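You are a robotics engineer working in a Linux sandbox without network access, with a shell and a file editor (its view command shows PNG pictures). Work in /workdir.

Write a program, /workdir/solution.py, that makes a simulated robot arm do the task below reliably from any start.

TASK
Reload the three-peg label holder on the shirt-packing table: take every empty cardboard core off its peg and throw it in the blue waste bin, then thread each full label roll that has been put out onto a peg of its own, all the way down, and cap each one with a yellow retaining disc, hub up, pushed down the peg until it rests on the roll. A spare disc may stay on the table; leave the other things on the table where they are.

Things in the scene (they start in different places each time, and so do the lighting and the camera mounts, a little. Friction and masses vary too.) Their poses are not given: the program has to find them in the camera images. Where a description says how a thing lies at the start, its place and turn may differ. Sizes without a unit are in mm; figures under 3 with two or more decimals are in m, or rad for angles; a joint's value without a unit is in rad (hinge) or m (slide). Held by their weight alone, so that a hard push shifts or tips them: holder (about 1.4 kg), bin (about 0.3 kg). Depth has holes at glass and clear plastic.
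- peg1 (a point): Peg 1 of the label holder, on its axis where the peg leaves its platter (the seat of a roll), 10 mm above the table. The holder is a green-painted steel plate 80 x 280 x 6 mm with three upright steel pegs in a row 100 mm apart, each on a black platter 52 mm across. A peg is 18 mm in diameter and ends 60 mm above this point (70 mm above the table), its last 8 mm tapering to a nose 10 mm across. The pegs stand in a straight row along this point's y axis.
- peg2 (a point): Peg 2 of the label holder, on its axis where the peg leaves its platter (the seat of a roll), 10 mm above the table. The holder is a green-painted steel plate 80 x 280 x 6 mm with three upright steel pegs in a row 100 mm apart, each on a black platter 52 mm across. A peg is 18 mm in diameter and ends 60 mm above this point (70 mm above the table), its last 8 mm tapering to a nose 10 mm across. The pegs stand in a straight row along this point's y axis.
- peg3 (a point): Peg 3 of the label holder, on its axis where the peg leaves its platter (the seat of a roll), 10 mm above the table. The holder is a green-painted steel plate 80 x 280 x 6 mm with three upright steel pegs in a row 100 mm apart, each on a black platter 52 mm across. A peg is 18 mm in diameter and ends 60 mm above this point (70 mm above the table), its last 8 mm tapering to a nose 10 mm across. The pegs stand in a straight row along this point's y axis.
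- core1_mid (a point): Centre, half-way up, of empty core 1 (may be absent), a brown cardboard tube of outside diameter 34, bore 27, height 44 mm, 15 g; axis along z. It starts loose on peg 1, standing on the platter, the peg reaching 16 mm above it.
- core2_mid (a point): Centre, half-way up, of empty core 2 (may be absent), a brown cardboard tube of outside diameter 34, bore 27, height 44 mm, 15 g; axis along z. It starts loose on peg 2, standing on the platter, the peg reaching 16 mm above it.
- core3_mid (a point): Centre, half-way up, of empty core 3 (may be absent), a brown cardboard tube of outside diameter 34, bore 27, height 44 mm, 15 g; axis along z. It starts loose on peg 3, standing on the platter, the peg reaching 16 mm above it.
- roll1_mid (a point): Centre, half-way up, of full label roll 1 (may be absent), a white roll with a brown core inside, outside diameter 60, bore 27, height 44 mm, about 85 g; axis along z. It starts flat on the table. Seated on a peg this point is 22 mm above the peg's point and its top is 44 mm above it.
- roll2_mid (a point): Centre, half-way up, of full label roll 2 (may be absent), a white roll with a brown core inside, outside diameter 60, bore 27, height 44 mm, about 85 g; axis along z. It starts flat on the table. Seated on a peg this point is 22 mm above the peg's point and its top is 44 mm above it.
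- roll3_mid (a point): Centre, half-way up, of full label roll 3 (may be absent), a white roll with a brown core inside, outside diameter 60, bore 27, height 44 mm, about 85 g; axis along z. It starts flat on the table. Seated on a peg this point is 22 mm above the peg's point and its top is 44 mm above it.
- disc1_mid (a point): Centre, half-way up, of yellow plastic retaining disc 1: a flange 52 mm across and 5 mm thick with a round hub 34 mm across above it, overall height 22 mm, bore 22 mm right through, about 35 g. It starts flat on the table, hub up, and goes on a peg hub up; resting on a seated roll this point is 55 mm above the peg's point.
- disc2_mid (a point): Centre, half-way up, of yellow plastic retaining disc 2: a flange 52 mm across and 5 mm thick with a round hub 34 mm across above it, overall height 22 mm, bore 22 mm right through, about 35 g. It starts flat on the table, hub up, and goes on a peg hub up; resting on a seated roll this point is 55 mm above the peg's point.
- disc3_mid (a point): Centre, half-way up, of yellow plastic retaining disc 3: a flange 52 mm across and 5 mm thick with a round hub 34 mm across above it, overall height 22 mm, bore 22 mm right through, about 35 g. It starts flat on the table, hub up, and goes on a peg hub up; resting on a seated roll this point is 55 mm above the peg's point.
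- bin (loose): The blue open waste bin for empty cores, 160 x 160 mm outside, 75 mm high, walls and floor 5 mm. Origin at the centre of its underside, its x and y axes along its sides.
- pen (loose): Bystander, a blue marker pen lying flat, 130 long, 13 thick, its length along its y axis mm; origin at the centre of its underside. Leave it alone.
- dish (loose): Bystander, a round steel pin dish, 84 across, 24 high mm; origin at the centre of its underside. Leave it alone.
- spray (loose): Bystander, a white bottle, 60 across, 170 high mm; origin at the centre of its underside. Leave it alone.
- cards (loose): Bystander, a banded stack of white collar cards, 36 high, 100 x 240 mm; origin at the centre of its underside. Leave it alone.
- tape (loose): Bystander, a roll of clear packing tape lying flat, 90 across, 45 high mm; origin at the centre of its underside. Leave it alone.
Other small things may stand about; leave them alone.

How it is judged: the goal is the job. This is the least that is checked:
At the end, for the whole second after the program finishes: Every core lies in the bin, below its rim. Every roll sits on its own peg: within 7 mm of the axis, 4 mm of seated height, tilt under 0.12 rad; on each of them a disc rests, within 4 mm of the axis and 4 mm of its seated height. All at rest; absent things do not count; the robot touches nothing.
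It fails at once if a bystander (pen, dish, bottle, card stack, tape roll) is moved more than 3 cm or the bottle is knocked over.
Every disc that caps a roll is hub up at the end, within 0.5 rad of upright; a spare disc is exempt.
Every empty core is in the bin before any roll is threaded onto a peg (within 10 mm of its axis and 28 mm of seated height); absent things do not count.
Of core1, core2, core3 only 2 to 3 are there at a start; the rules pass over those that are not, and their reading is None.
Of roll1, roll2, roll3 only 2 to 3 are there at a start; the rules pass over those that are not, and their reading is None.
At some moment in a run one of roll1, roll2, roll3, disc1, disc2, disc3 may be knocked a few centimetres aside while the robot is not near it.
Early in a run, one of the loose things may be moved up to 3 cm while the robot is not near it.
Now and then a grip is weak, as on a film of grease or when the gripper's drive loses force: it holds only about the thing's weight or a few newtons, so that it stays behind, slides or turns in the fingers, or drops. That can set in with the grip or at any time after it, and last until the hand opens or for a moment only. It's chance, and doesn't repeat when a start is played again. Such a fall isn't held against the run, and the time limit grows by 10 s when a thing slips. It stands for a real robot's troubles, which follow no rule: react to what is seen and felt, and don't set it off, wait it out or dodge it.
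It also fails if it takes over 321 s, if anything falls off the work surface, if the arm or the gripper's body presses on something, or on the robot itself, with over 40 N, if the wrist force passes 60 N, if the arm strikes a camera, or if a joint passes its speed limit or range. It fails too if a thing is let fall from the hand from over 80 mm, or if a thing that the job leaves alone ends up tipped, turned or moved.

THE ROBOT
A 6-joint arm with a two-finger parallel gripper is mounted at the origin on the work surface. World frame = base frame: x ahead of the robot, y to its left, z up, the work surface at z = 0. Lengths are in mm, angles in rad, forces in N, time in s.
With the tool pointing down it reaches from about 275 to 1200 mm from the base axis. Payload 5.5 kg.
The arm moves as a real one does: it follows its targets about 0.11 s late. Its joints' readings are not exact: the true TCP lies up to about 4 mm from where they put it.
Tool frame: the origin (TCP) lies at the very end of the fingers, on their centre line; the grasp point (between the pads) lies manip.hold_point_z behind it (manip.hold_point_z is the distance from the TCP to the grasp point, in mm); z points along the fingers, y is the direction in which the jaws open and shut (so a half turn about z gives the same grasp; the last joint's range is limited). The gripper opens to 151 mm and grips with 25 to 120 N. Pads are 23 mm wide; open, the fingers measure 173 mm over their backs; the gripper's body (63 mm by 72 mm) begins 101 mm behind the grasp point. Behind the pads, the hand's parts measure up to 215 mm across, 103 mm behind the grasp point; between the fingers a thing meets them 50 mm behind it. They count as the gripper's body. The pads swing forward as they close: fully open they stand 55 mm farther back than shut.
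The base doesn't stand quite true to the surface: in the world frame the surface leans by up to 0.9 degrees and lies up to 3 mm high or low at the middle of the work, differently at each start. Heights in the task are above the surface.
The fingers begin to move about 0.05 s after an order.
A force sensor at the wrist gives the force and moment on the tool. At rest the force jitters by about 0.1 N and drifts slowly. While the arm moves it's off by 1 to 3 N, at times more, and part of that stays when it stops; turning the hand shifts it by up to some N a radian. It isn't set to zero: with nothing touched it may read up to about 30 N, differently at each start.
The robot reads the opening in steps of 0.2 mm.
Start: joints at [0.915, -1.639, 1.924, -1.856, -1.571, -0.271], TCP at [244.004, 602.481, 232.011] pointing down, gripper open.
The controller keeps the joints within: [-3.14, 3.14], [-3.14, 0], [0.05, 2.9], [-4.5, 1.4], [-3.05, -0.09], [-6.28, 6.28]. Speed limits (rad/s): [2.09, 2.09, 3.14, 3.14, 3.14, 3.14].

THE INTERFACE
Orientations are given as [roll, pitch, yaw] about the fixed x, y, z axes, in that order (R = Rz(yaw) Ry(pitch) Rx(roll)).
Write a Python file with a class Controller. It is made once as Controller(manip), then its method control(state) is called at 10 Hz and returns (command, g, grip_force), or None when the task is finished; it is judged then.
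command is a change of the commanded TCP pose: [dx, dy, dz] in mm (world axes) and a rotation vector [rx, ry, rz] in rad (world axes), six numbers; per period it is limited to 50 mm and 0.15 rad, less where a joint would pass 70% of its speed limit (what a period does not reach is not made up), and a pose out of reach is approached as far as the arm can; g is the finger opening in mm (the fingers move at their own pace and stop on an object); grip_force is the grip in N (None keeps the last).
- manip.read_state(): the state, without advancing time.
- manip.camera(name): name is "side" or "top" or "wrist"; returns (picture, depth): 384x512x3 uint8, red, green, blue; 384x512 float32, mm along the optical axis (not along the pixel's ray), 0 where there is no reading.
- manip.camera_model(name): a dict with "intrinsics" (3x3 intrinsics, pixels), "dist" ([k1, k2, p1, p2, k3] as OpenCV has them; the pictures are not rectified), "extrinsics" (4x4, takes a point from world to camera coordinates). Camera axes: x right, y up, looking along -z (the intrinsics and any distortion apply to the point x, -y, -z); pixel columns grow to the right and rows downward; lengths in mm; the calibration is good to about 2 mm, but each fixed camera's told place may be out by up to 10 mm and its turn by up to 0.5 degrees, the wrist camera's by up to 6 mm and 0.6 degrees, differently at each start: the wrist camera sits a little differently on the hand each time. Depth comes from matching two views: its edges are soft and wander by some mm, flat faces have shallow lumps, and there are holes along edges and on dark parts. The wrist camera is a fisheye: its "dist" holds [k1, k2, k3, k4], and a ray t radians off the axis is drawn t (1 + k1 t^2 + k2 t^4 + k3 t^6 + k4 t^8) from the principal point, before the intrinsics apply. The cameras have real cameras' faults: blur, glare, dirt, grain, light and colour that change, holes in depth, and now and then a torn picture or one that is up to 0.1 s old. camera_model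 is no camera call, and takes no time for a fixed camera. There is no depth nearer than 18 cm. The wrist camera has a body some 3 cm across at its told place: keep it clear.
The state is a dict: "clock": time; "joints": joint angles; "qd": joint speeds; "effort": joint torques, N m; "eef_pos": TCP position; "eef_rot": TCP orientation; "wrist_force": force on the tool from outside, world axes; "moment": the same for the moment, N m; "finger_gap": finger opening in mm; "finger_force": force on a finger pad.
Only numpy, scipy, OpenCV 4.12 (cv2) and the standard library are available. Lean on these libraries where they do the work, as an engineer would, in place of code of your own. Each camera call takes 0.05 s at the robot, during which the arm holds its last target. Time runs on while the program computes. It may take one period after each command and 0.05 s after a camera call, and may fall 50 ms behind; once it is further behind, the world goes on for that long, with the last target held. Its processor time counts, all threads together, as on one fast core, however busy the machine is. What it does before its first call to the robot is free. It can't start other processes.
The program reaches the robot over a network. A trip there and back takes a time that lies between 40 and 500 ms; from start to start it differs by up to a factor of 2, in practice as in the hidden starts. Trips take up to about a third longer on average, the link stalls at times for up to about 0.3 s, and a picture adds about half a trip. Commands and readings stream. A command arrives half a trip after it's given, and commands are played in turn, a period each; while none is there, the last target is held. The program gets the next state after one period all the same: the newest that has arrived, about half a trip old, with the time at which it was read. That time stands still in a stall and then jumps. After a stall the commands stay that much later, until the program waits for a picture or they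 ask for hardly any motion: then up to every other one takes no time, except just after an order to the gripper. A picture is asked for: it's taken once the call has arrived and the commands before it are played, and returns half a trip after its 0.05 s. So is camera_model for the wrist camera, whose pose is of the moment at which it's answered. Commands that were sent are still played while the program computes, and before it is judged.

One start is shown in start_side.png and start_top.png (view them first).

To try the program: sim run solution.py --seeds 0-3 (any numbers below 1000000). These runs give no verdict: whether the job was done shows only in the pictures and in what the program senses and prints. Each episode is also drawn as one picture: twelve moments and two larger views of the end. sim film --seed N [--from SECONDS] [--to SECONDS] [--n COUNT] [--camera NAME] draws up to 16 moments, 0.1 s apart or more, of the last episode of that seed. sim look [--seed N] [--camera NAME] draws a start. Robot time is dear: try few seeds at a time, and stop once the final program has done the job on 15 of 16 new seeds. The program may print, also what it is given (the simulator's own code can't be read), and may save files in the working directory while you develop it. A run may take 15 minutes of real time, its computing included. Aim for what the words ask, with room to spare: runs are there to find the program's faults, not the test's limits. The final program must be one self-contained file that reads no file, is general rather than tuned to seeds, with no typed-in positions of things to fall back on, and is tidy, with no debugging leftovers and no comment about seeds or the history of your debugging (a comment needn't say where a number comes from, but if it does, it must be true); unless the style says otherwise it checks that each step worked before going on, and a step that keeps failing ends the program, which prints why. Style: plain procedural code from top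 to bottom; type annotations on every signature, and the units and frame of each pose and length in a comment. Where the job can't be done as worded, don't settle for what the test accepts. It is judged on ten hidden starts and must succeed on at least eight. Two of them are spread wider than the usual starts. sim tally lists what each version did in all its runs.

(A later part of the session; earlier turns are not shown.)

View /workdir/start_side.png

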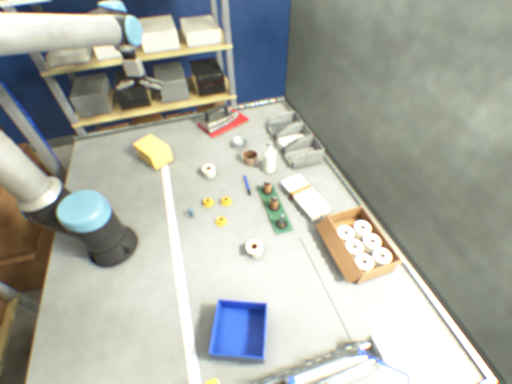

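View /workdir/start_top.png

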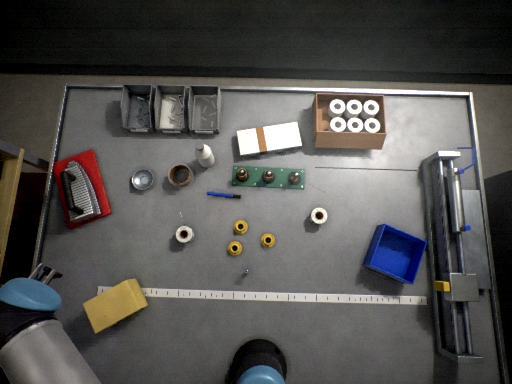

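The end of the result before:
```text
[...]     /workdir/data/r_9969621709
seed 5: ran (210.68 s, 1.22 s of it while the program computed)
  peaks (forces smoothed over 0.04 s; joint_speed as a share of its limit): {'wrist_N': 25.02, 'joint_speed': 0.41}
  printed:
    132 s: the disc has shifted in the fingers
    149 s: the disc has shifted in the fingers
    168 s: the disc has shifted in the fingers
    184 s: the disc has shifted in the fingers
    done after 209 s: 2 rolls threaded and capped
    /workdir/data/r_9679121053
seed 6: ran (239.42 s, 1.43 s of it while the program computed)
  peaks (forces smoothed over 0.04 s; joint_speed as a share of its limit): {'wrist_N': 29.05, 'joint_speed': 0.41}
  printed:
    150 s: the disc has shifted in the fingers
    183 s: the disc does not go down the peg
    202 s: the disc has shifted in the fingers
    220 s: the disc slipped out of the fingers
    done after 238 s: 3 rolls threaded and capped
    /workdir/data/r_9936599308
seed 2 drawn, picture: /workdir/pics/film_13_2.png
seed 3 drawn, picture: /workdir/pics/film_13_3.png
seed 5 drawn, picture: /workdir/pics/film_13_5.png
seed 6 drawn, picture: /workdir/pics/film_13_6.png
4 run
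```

```bash
cd /workdir; F='^   (holder|peg|ring)'; echo 3; grep -vE "$F" data/r_9969621709.txt | sed -n 1,400p | cut -c1-170 | awk '/^5[0-9]\.|shot [0-9]+ 5[0-9]\./{p=1} p' | head -130; echo; echo 5; grep -E 'load|s:|gripped|slide|mount|touch' data/r_9679121053.txt; echo 6;  grep -E 'load|s:|gripped|slide|mount|touch|shot' data/r_9936599308.txt
```

```text
3
   shot 4 59.1 [ 325.21 -491.9   124.99    1.3     0.  ]
   bin Outline(centre=array([ 349.05, -408.51]), heading=np.float64(1.2793395776224612))
   load 374 [ 0.17  0.45 -0.97] [-0.01 -0.02  1.  ] 0.72
59.1 bin [ 336.4  -450.66   21.17    1.28    0.  ] 4.765231852647814
   shot 5 65.5 [ 324.64 -489.9   125.05    1.28    0.  ]
   bin Outline(centre=array([ 349.36, -409.25]), heading=np.float64(1.2924966586718887))
   spot core [ 340. -428.] 0.59
   spot core [ 356. -388.] 0.55
   spot core [ 352. -412.] 0.45
   spot roll [544. 296.] 0.63
   spot roll [392. 244.] 0.55
   spot roll [ 520. -176.] 0.54
   spot disc [440.  92.] 0.89
   spot disc [492. 392.] 0.89
   spot disc [476. 184.] 0.89
70 s: a core is neither in the bin nor in sight
   shot 7 74.9 [ 691.65 -113.87  134.45    1.61    0.  ]
74.9 contents ['bare', 'bare', 'bare']
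   shot 8 77.7 [ 325.94 -490.65  126.38    1.29    0.  ]
   bin Outline(centre=array([ 348.68, -409.62]), heading=np.float64(1.2924966586718887))
   spot core [ 360. -368.] 0.54
   spot core [ 340. -428.] 0.54
   spot core [ 352. -412.] 0.48
   spot roll [544. 296.] 0.62
   spot roll [392. 240.] 0.62
   spot roll [ 520. -176.] 0.58
   spot disc [488. 392.] 0.89
   spot disc [476. 184.] 0.88
   spot disc [440.  92.] 0.88
83 s: a core is neither in the bin nor in sight
   shot 10 87.9 [ 692.36 -113.66  134.39    1.61    0.  ]
87.9 contents ['bare', 'bare', 'bare']
   shot 11 90.6 [ 325.25 -490.99  126.4     1.29    0.  ]
   bin Outline(centre=array([ 349.06, -409.12]), heading=np.float64(1.2793395776224612))
   spot core [ 360. -368.] 0.54
   spot core [ 340. -432.] 0.52
   RESYNC 0.9614242310718158
   spot core [ 352. -412.] 0.47
   spot roll [388. 240.] 0.61
   spot roll [544. 296.] 0.61
   spot roll [ 520. -176.] 0.59
   spot disc [492. 392.] 0.89
   spot disc [440.  92.] 0.89
   spot disc [476. 184.] 0.88
98 s: a core is neither in the bin nor in sight
   shot 13 102.0 [ 692.28 -113.96  134.38    1.61    0.  ]
102.0 contents ['bare', 'bare', 'bare']
   shot 14 104.7 [ 324.59 -490.19  126.42    1.28    0.  ]
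   bin Outline(centre=array([ 349.55, -409.58]), heading=np.float64(1.2924966586718887))
   spot core [ 352. -384.] 0.6
   spot core [ 344. -428.] 0.58
   spot core [ 352. -412.] 0.45
   spot roll [540. 296.] 0.62
   spot roll [ 520. -176.] 0.59
   spot roll [392. 244.] 0.52
   spot disc [492. 392.] 0.9
   spot disc [440.  92.] 0.9
   spot disc [476. 184.] 0.89
110 s: a core is neither in the bin nor in sight
   shot 16 114.2 [ 692.2  -113.9   134.47    1.61    0.  ]
114.2 contents ['bare', 'bare', 'bare']
   shot 17 117.1 [ 326.13 -490.96  126.43    1.29    0.  ]
   bin Outline(centre=array([ 349.4 , -410.11]), heading=np.float64(1.2924966586718887))
   spot core [ 360. -368.] 0.63
   spot core [ 336. -448.] 0.57
   spot core [ 348. -408.] 0.5
   shot 18 119.9 [ 692.18 -113.74  134.35    1.61    0.  ]
119.9 contents ['bare', 'bare', 'bare']
   shot 19 122.0 [540.1  250.86  99.89   1.57   0.  ]
   spot roll [544. 296.] 0.8
   fit roll [544.09 295.83  21.99] [-0.  0.  1.] 0.42
122.0 pick Thing(kind='roll', centre=array([544.07, 295.34,  22.  ]), axis=array([0., 0., 1.])) [544.07 295.34   6.16   1.57   0.  ] 14.0
   gripped 59.75000000000001 25.514520412811272
   shot 20 128.0 [544.11 295.34  93.99   1.57   0.  ]
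   load 263 [0.71 0.21 0.03] [ 0.01 -0.    1.  ] 0.37
128.0 thread roll 0 [690.51 -73.32  16.16   1.61   0.  ] 14.0
   shot 21 130.4 [ 692.14 -118.1    95.16    1.61    0.  ]
   load 260 [ 0.72  0.2  -0.02] [-0.  0.  1.] 0.4
   slide [-2.39  0.52  7.28] 0.19
   shot 22 139.8 [ 692.08 -113.78  135.1     1.61    0.  ]
   fit roll [691.47 -74.01  32.1 ] [-0.  0.  1.] 0.46
139.8 contents ['roll', 'bare', 'bare']
   shot 23 141.5 [ 551.7  -207.78  100.4     2.36    0.  ]
   spot roll [ 520. -176.] 0.81
   fit roll [ 519.74 -174.42   22.11] [ 0. -0.  1.] 0.46
141.5 pick Thing(kind='roll', centre=array([ 519.28, -175.29,   22.  ]), axis=array([0., 0., 1.])) [ 519.28 -175.29    6.16    2.36    0.  ] 14.0
   gripped 58.077000000000005 9.412209612273728
147 s: the roll slipped out of the fingers
   shot 24 149.8 [ 692.66 -113.31  134.34    1.61    0.  ]
   fit roll [691.23 -73.91  32.12] [0. 0. 1.] 0.48
149.8 contents ['roll', 'bare', 'bare']
   shot 25 151.4 [ 518.76 -220.77  100.66    1.57    0.  ]
   spot roll [ 520. -176.] 0.82
   fit roll [ 518.05 -174.4    22.18] [ 0.01 -0.    1.  ] 0.41
151.4 pick Thing(kind='roll', centre=array([ 517.61, -175.23,   22.  ]), axis=array([0., 0., 1.])) [ 517.61 -175.23    6.16    1.57    0.  ] 14.0
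   gripped 59.033 25.34260564321528
   shot 26 157.3 [ 517.62 -175.22   94.13    1.57    0.  ]
   load 265 [ 0.76  0.42 -0.05] [0. 0. 1.] 0.37
157.3 thread roll 1 [686.88  26.54  16.16   1.61   0.  ] 14.0
   shot 27 159.0 [688.82 -18.57  93.49   1.61   0.  ]
   load 263 [0.76 0.25 0.05] [-0.  0.  1.] 0.37
   slide [-3.33  0.13  8.95] 0.26
   shot 28 168.9 [ 692.54 -113.68  135.25    1.61    0.  ]
   fit roll [690.27 -73.97  32.  ] [ 0.01 -0.    1.  ] 0.46
   fit roll [686.77  26.24  32.06] [ 0. -0.  1.] 0.5
168.9 contents ['roll', 'roll', 'bare']
   shot 29 171.3 [392.04 198.81 100.32   1.57   0.  ]
   spot roll [392. 244.] 0.79
   fit roll [393.09 243.85  22.13] [0.   0.01 1.  ] 0.47
171.3 pick Thing(kind='roll', centre=array([392.71, 243.4 ,  22.  ]), axis=array([0., 0., 1.])) [392.71 243.4    6.16   1.57   0.  ] 14.0
   gripped 59.272000000000006 25.259340916354915
   shot 30 177.3 [392.73 243.41  94.08   1.57   0.  ]
   load 264 [0.75 0.25 0.03] [ 0. -0.  1.] 0.37
177.3 thread roll 2 [682.67 126.71  16.16   1.61   0.  ] 14.0
   shot 31 179.2 [684.45  81.81  93.97   1.61   0.  ]
   load 261 [0.64 0.19 0.01] [-0.  0.  1.] 0.37
   slide [-2.68 -0.01  7.11] 0.25
   shot 32 188.9 [ 694.71 -113.34  135.56    1.62    0.  ]
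   fit roll [691.21 -73.51  32.03] [0.   0.01 1.  ] 0.54
   fit roll [686.77  26.62  32.2 ] [0.   0.01 1.  ] 0.5
   fit roll [683.04 127.25  32.14] [ 0.01 -0.    1.  ] 0.54
188.9 contents ['roll', 'roll', 'roll']
   shot 33 191.4 [492.18 346.84  99.92   1.57   0.  ]
   spot disc [492. 392.] 0.79
   fit disc [492.33 391.67  10.5 ] [-0.01 -0.    1.  ] 0.61
191.4 pick Thing(kind='disc', centre=array([492.97, 392.28,  11.  ]), axis=array([0., 0., 1.])) [492.97 392.28   6.17   1.57   0.  ] 14.0
   gripped 32.982000000000006 24.86387046519667
   shot 34 196.7 [492.96 392.23  94.03   1.57   0.  ]
   load 369 [-0.83  0.71  0.14] [-0.  0.  1.] 0.52
196.7 thread disc 0 [690.51 -73.3   60.17   1.61   0.  ] 14.0

5
   mount [-3.99 -2.12  0.56  0.79 -0.94] 0.3653447689044427 0.1535260084558156
   touch [-3.09  1.45  7.69] 1.6175044734989825
   gripped 32.025999999999996 24.54129241051305
   load 337 [ 0.35  0.13 -7.  ] [-0.   -0.01  1.  ] 0.82
   gripped 32.265 24.54899325308361
   load 309 [0.33 0.07 0.64] [-0. -0.  1.] 0.67
   gripped 32.025999999999996 24.56781362539914
   load 327 [ 0.23  0.14 -6.47] [ 0.01 -0.01  1.  ] 0.77
   gripped 59.75000000000001 25.16677995294968
   load 286 [0.94 0.14 0.92] [0. 0. 1.] 0.37
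   load 286 [1.02 0.12 1.02] [0. 0. 1.] 0.4
   slide [-3.82  1.69  9.72] 0.43
   gripped 59.75000000000001 25.08635762121301
   load 275 [ 1.01 -0.22  0.87] [-0.01  0.    1.  ] 0.39
   load 280 [1.01 0.21 0.91] [ 0. -0.  1.] 0.39
   slide [-3.06  0.71  7.28] 0.46
   gripped 32.265 6.415535975829698
   load 264 [-0.01  0.64 -5.98] [0.01 0.07 1.  ] 1.28
   load 289 [-0.37 -0.49  6.11] [0.01 0.01 1.  ] 0.86
   slide None -3.0
   gripped 32.982000000000006 24.73459181317594
   load 301 [ 0.59  0.78 -6.68] [0.01 0.12 0.99] 1.39
132 s: the disc has shifted in the fingers
   gripped 32.982000000000006 24.708750784629956
   load 302 [-0.06  0.18 -6.52] [0.03 0.12 0.99] 1.41
149 s: the disc has shifted in the fingers
   gripped 32.982000000000006 24.67818706878461
   load 297 [-0.5   0.02 -5.39] [0.02 0.05 1.  ] 1.28
   load 310 [ 0.93  0.4  -1.89] [0.06 0.14 0.99] 1.57
168 s: the disc has shifted in the fingers
   gripped 32.504 24.686573990620673
   load 296 [ 0.38  0.6  -7.12] [0.01 0.15 0.99] 1.43
184 s: the disc has shifted in the fingers
   gripped 32.504 24.683958396781236
   load 292 [-0.23  0.1   0.3 ] [-0.    0.02  1.  ] 0.96
   load 299 [-0.29  0.21  0.48] [0.01 0.01 1.  ] 1.02
   slide [-4.25  1.32  9.33] 0.43
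done after 209 s: 2 rolls threaded and capped
6
   mount [ 0.39 -2.35 -1.97  2.44  3.48] 0.34055368478979275 0.12599063026270232
   shot 1 12.0 [ 505.75 -161.67  134.95    1.51    0.  ]
   touch [-3.71  2.79 10.4 ] -4.8563687761841265
   gripped 32.982000000000006 24.41285709879594
   shot 2 26.6 [ 460.76 -488.18  125.14    1.44    0.  ]
   load 319 [0.01 0.25 0.35] [-0.02 -0.    1.  ] 0.65
   gripped 32.504 24.48962271606538
   shot 3 41.6 [ 456.95 -482.27  125.02    1.44    0.  ]
   load 307 [-0.17  0.17  0.67] [-0.01 -0.01  1.  ] 0.56
   shot 4 49.2 [ 455.99 -483.32  125.05    1.44    0.  ]
   shot 5 51.1 [ 505.21 -161.56  135.15    1.5     0.  ]
   shot 6 53.0 [548.93 150.87  99.87   1.57   0.  ]
   gripped 58.077000000000005 25.380694256465972
   shot 7 58.7 [552.18 192.32  94.09   1.31   0.  ]
   load 267 [0.45 0.28 0.42] [-0.01  0.    1.  ] 0.37
   shot 8 60.6 [ 504.99 -166.32   94.84    1.51    0.  ]
   load 270 [0.48 0.15 0.38] [-0.01  0.01  1.  ] 0.33
   slide [-3.64  2.6  10.48] 0.14
   shot 9 69.6 [ 505.74 -161.66  134.87    1.51    0.  ]
   shot 10 71.9 [504.97 246.87  99.96   1.57   0.  ]
   shot 11 73.1 [521.26 310.35  99.85   1.57   0.  ]
   gripped 59.272000000000006 25.424280081388133
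   shot 12 79.0 [522.07 355.36  94.03   2.09   0.  ]
   load 272 [0.48 0.15 0.48] [-0.  0.  1.] 0.33
   shot 13 81.3 [511.47 -66.63  95.27   1.51   0.  ]
   load 266 [ 0.48 -0.09  0.48] [-0.    0.01  1.  ] 0.34
   slide [-4.6   1.49 10.99] 0.2
   shot 14 90.7 [ 505.57 -161.93  134.92    1.5     0.  ]
   shot 15 92.1 [ 382.28 -178.85  100.55    1.05    0.  ]
   gripped 59.272000000000006 25.025644905854847
   shot 16 98.0 [ 404.16 -139.35   94.11    1.05    0.  ]
   load 274 [ 0.48 -0.03  0.67] [0. 0. 1.] 0.37
   shot 17 99.8 [518.01  32.47  93.83   1.51   0.  ]
   load 269 [0.4  0.56 0.63] [-0.    0.01  1.  ] 0.38
   slide [-4.27  0.18 11.21] 0.27
   shot 18 109.5 [ 503.24 -161.37  135.21    1.5     0.  ]
   shot 19 111.4 [692.92  42.93  99.26   1.57   0.  ]
   gripped 32.025999999999996 25.394409536384046
   shot 20 116.6 [695.28  86.89  94.2    1.57   0.  ]
   load 295 [-0.27 -0.1   0.23] [0.01 0.02 1.  ] 0.89
   shot 21 119.5 [ 505.58 -166.     94.89    1.51    0.  ]
   load 281 [-0.34 -0.13  0.47] [0.01 0.   1.  ] 0.7
   slide [-4.04  1.88  9.57] 0.23
   shot 22 126.3 [ 506.02 -161.34  134.89    1.51    0.  ]
   shot 23 128.0 [ 372.76 -284.84  100.55    1.57    0.  ]
   gripped 32.743 24.70372621435672
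   shot 24 133.2 [ 369.7  -239.67   94.28    1.57    0.  ]
   load 262 [-0.62 -0.08  0.47] [-0.    0.01  1.  ] 0.71
   shot 25 134.9 [511.94 -66.07  93.89   1.51   0.  ]
   load 280 [-0.43 -0.01  0.71] [0.01 0.   1.  ] 0.72
   slide [-5.71  2.36 13.27] 0.37
   shot 26 142.1 [ 505.97 -161.57  134.95    1.5     0.  ]
   shot 27 144.4 [577.01 282.86  99.74   1.57   0.  ]
   gripped 32.504 25.11948711471632
   shot 28 149.8 [581.44 330.18  94.1    1.57   0.  ]
   load 310 [ 2.19 -0.29 -9.86] [0.03 0.28 0.96] 1.61
150 s: the disc has shifted in the fingers
   shot 29 163.7 [ 505.91 -160.9   136.01    1.51    0.  ]
   shot 30 166.2 [579.92 292.78  99.67   1.57   0.  ]
   gripped 31.787000000000003 25.251306033460423
   shot 31 171.4 [578.3  339.45  94.14   1.57   0.  ]
   load 298 [-0.07 -0.    0.15] [0.01 0.01 1.  ] 0.8
   shot 32 173.3 [518.45  33.51  94.85   1.51   0.  ]
   load 317 [ 0.39  0.67 -6.16] [0.01 0.08 1.  ] 1.39
   slide [-4.56  0.62 11.97] 6.41
   slide [-6.94  1.07 15.23] 6.37
   slide [-7.25  0.26 16.43] 6.34
   slide [-7.24  0.85 16.59] 6.33
183 s: the disc does not go down the peg
   shot 33 192.6 [ 505.25 -161.66  135.21    1.5     0.  ]
   shot 34 194.6 [520.83 155.2   99.93   1.57   0.  ]
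   gripped 32.265 24.803309293929487
   shot 35 200.1 [520.13 200.32  94.17   1.57   0.  ]
   load 294 [-0.4  -0.2   0.12] [0.01 0.02 1.  ] 0.8
   shot 36 201.7 [516.17  32.9   94.42   1.52   0.  ]
   load 314 [ 0.47  0.51 -7.35] [0.   0.14 0.99] 1.38
202 s: the disc has shifted in the fingers
   shot 37 211.0 [ 507.1  -161.77  135.24    1.52    0.  ]
   shot 38 212.7 [640.56 -46.29  99.47   1.57   0.  ]
   gripped 32.504 1.9529885493102483
220 s: the disc slipped out of the fingers
   shot 39 222.1 [ 507.23 -161.52  135.45    1.53    0.  ]
   shot 40 223.8 [640.33 -45.68  99.53   1.57   0.  ]
   gripped 31.07 26.26575569389388
   shot 41 229.0 [639.41  -0.56  94.27   1.57   0.  ]
   load 283 [-0.38  0.22  0.06] [-0.    0.02  1.  ] 0.89
   shot 42 230.4 [516.19  33.58  94.45   1.53   0.  ]
   load 305 [-0.18  0.23  0.15] [0.   0.02 1.  ] 0.91
   slide [-2.84  0.29  6.81] 0.44
   shot 43 237.8 [ 507.29 -161.06  135.13    1.53    0.  ]
done after 238 s: 3 rolls threaded and capped
```

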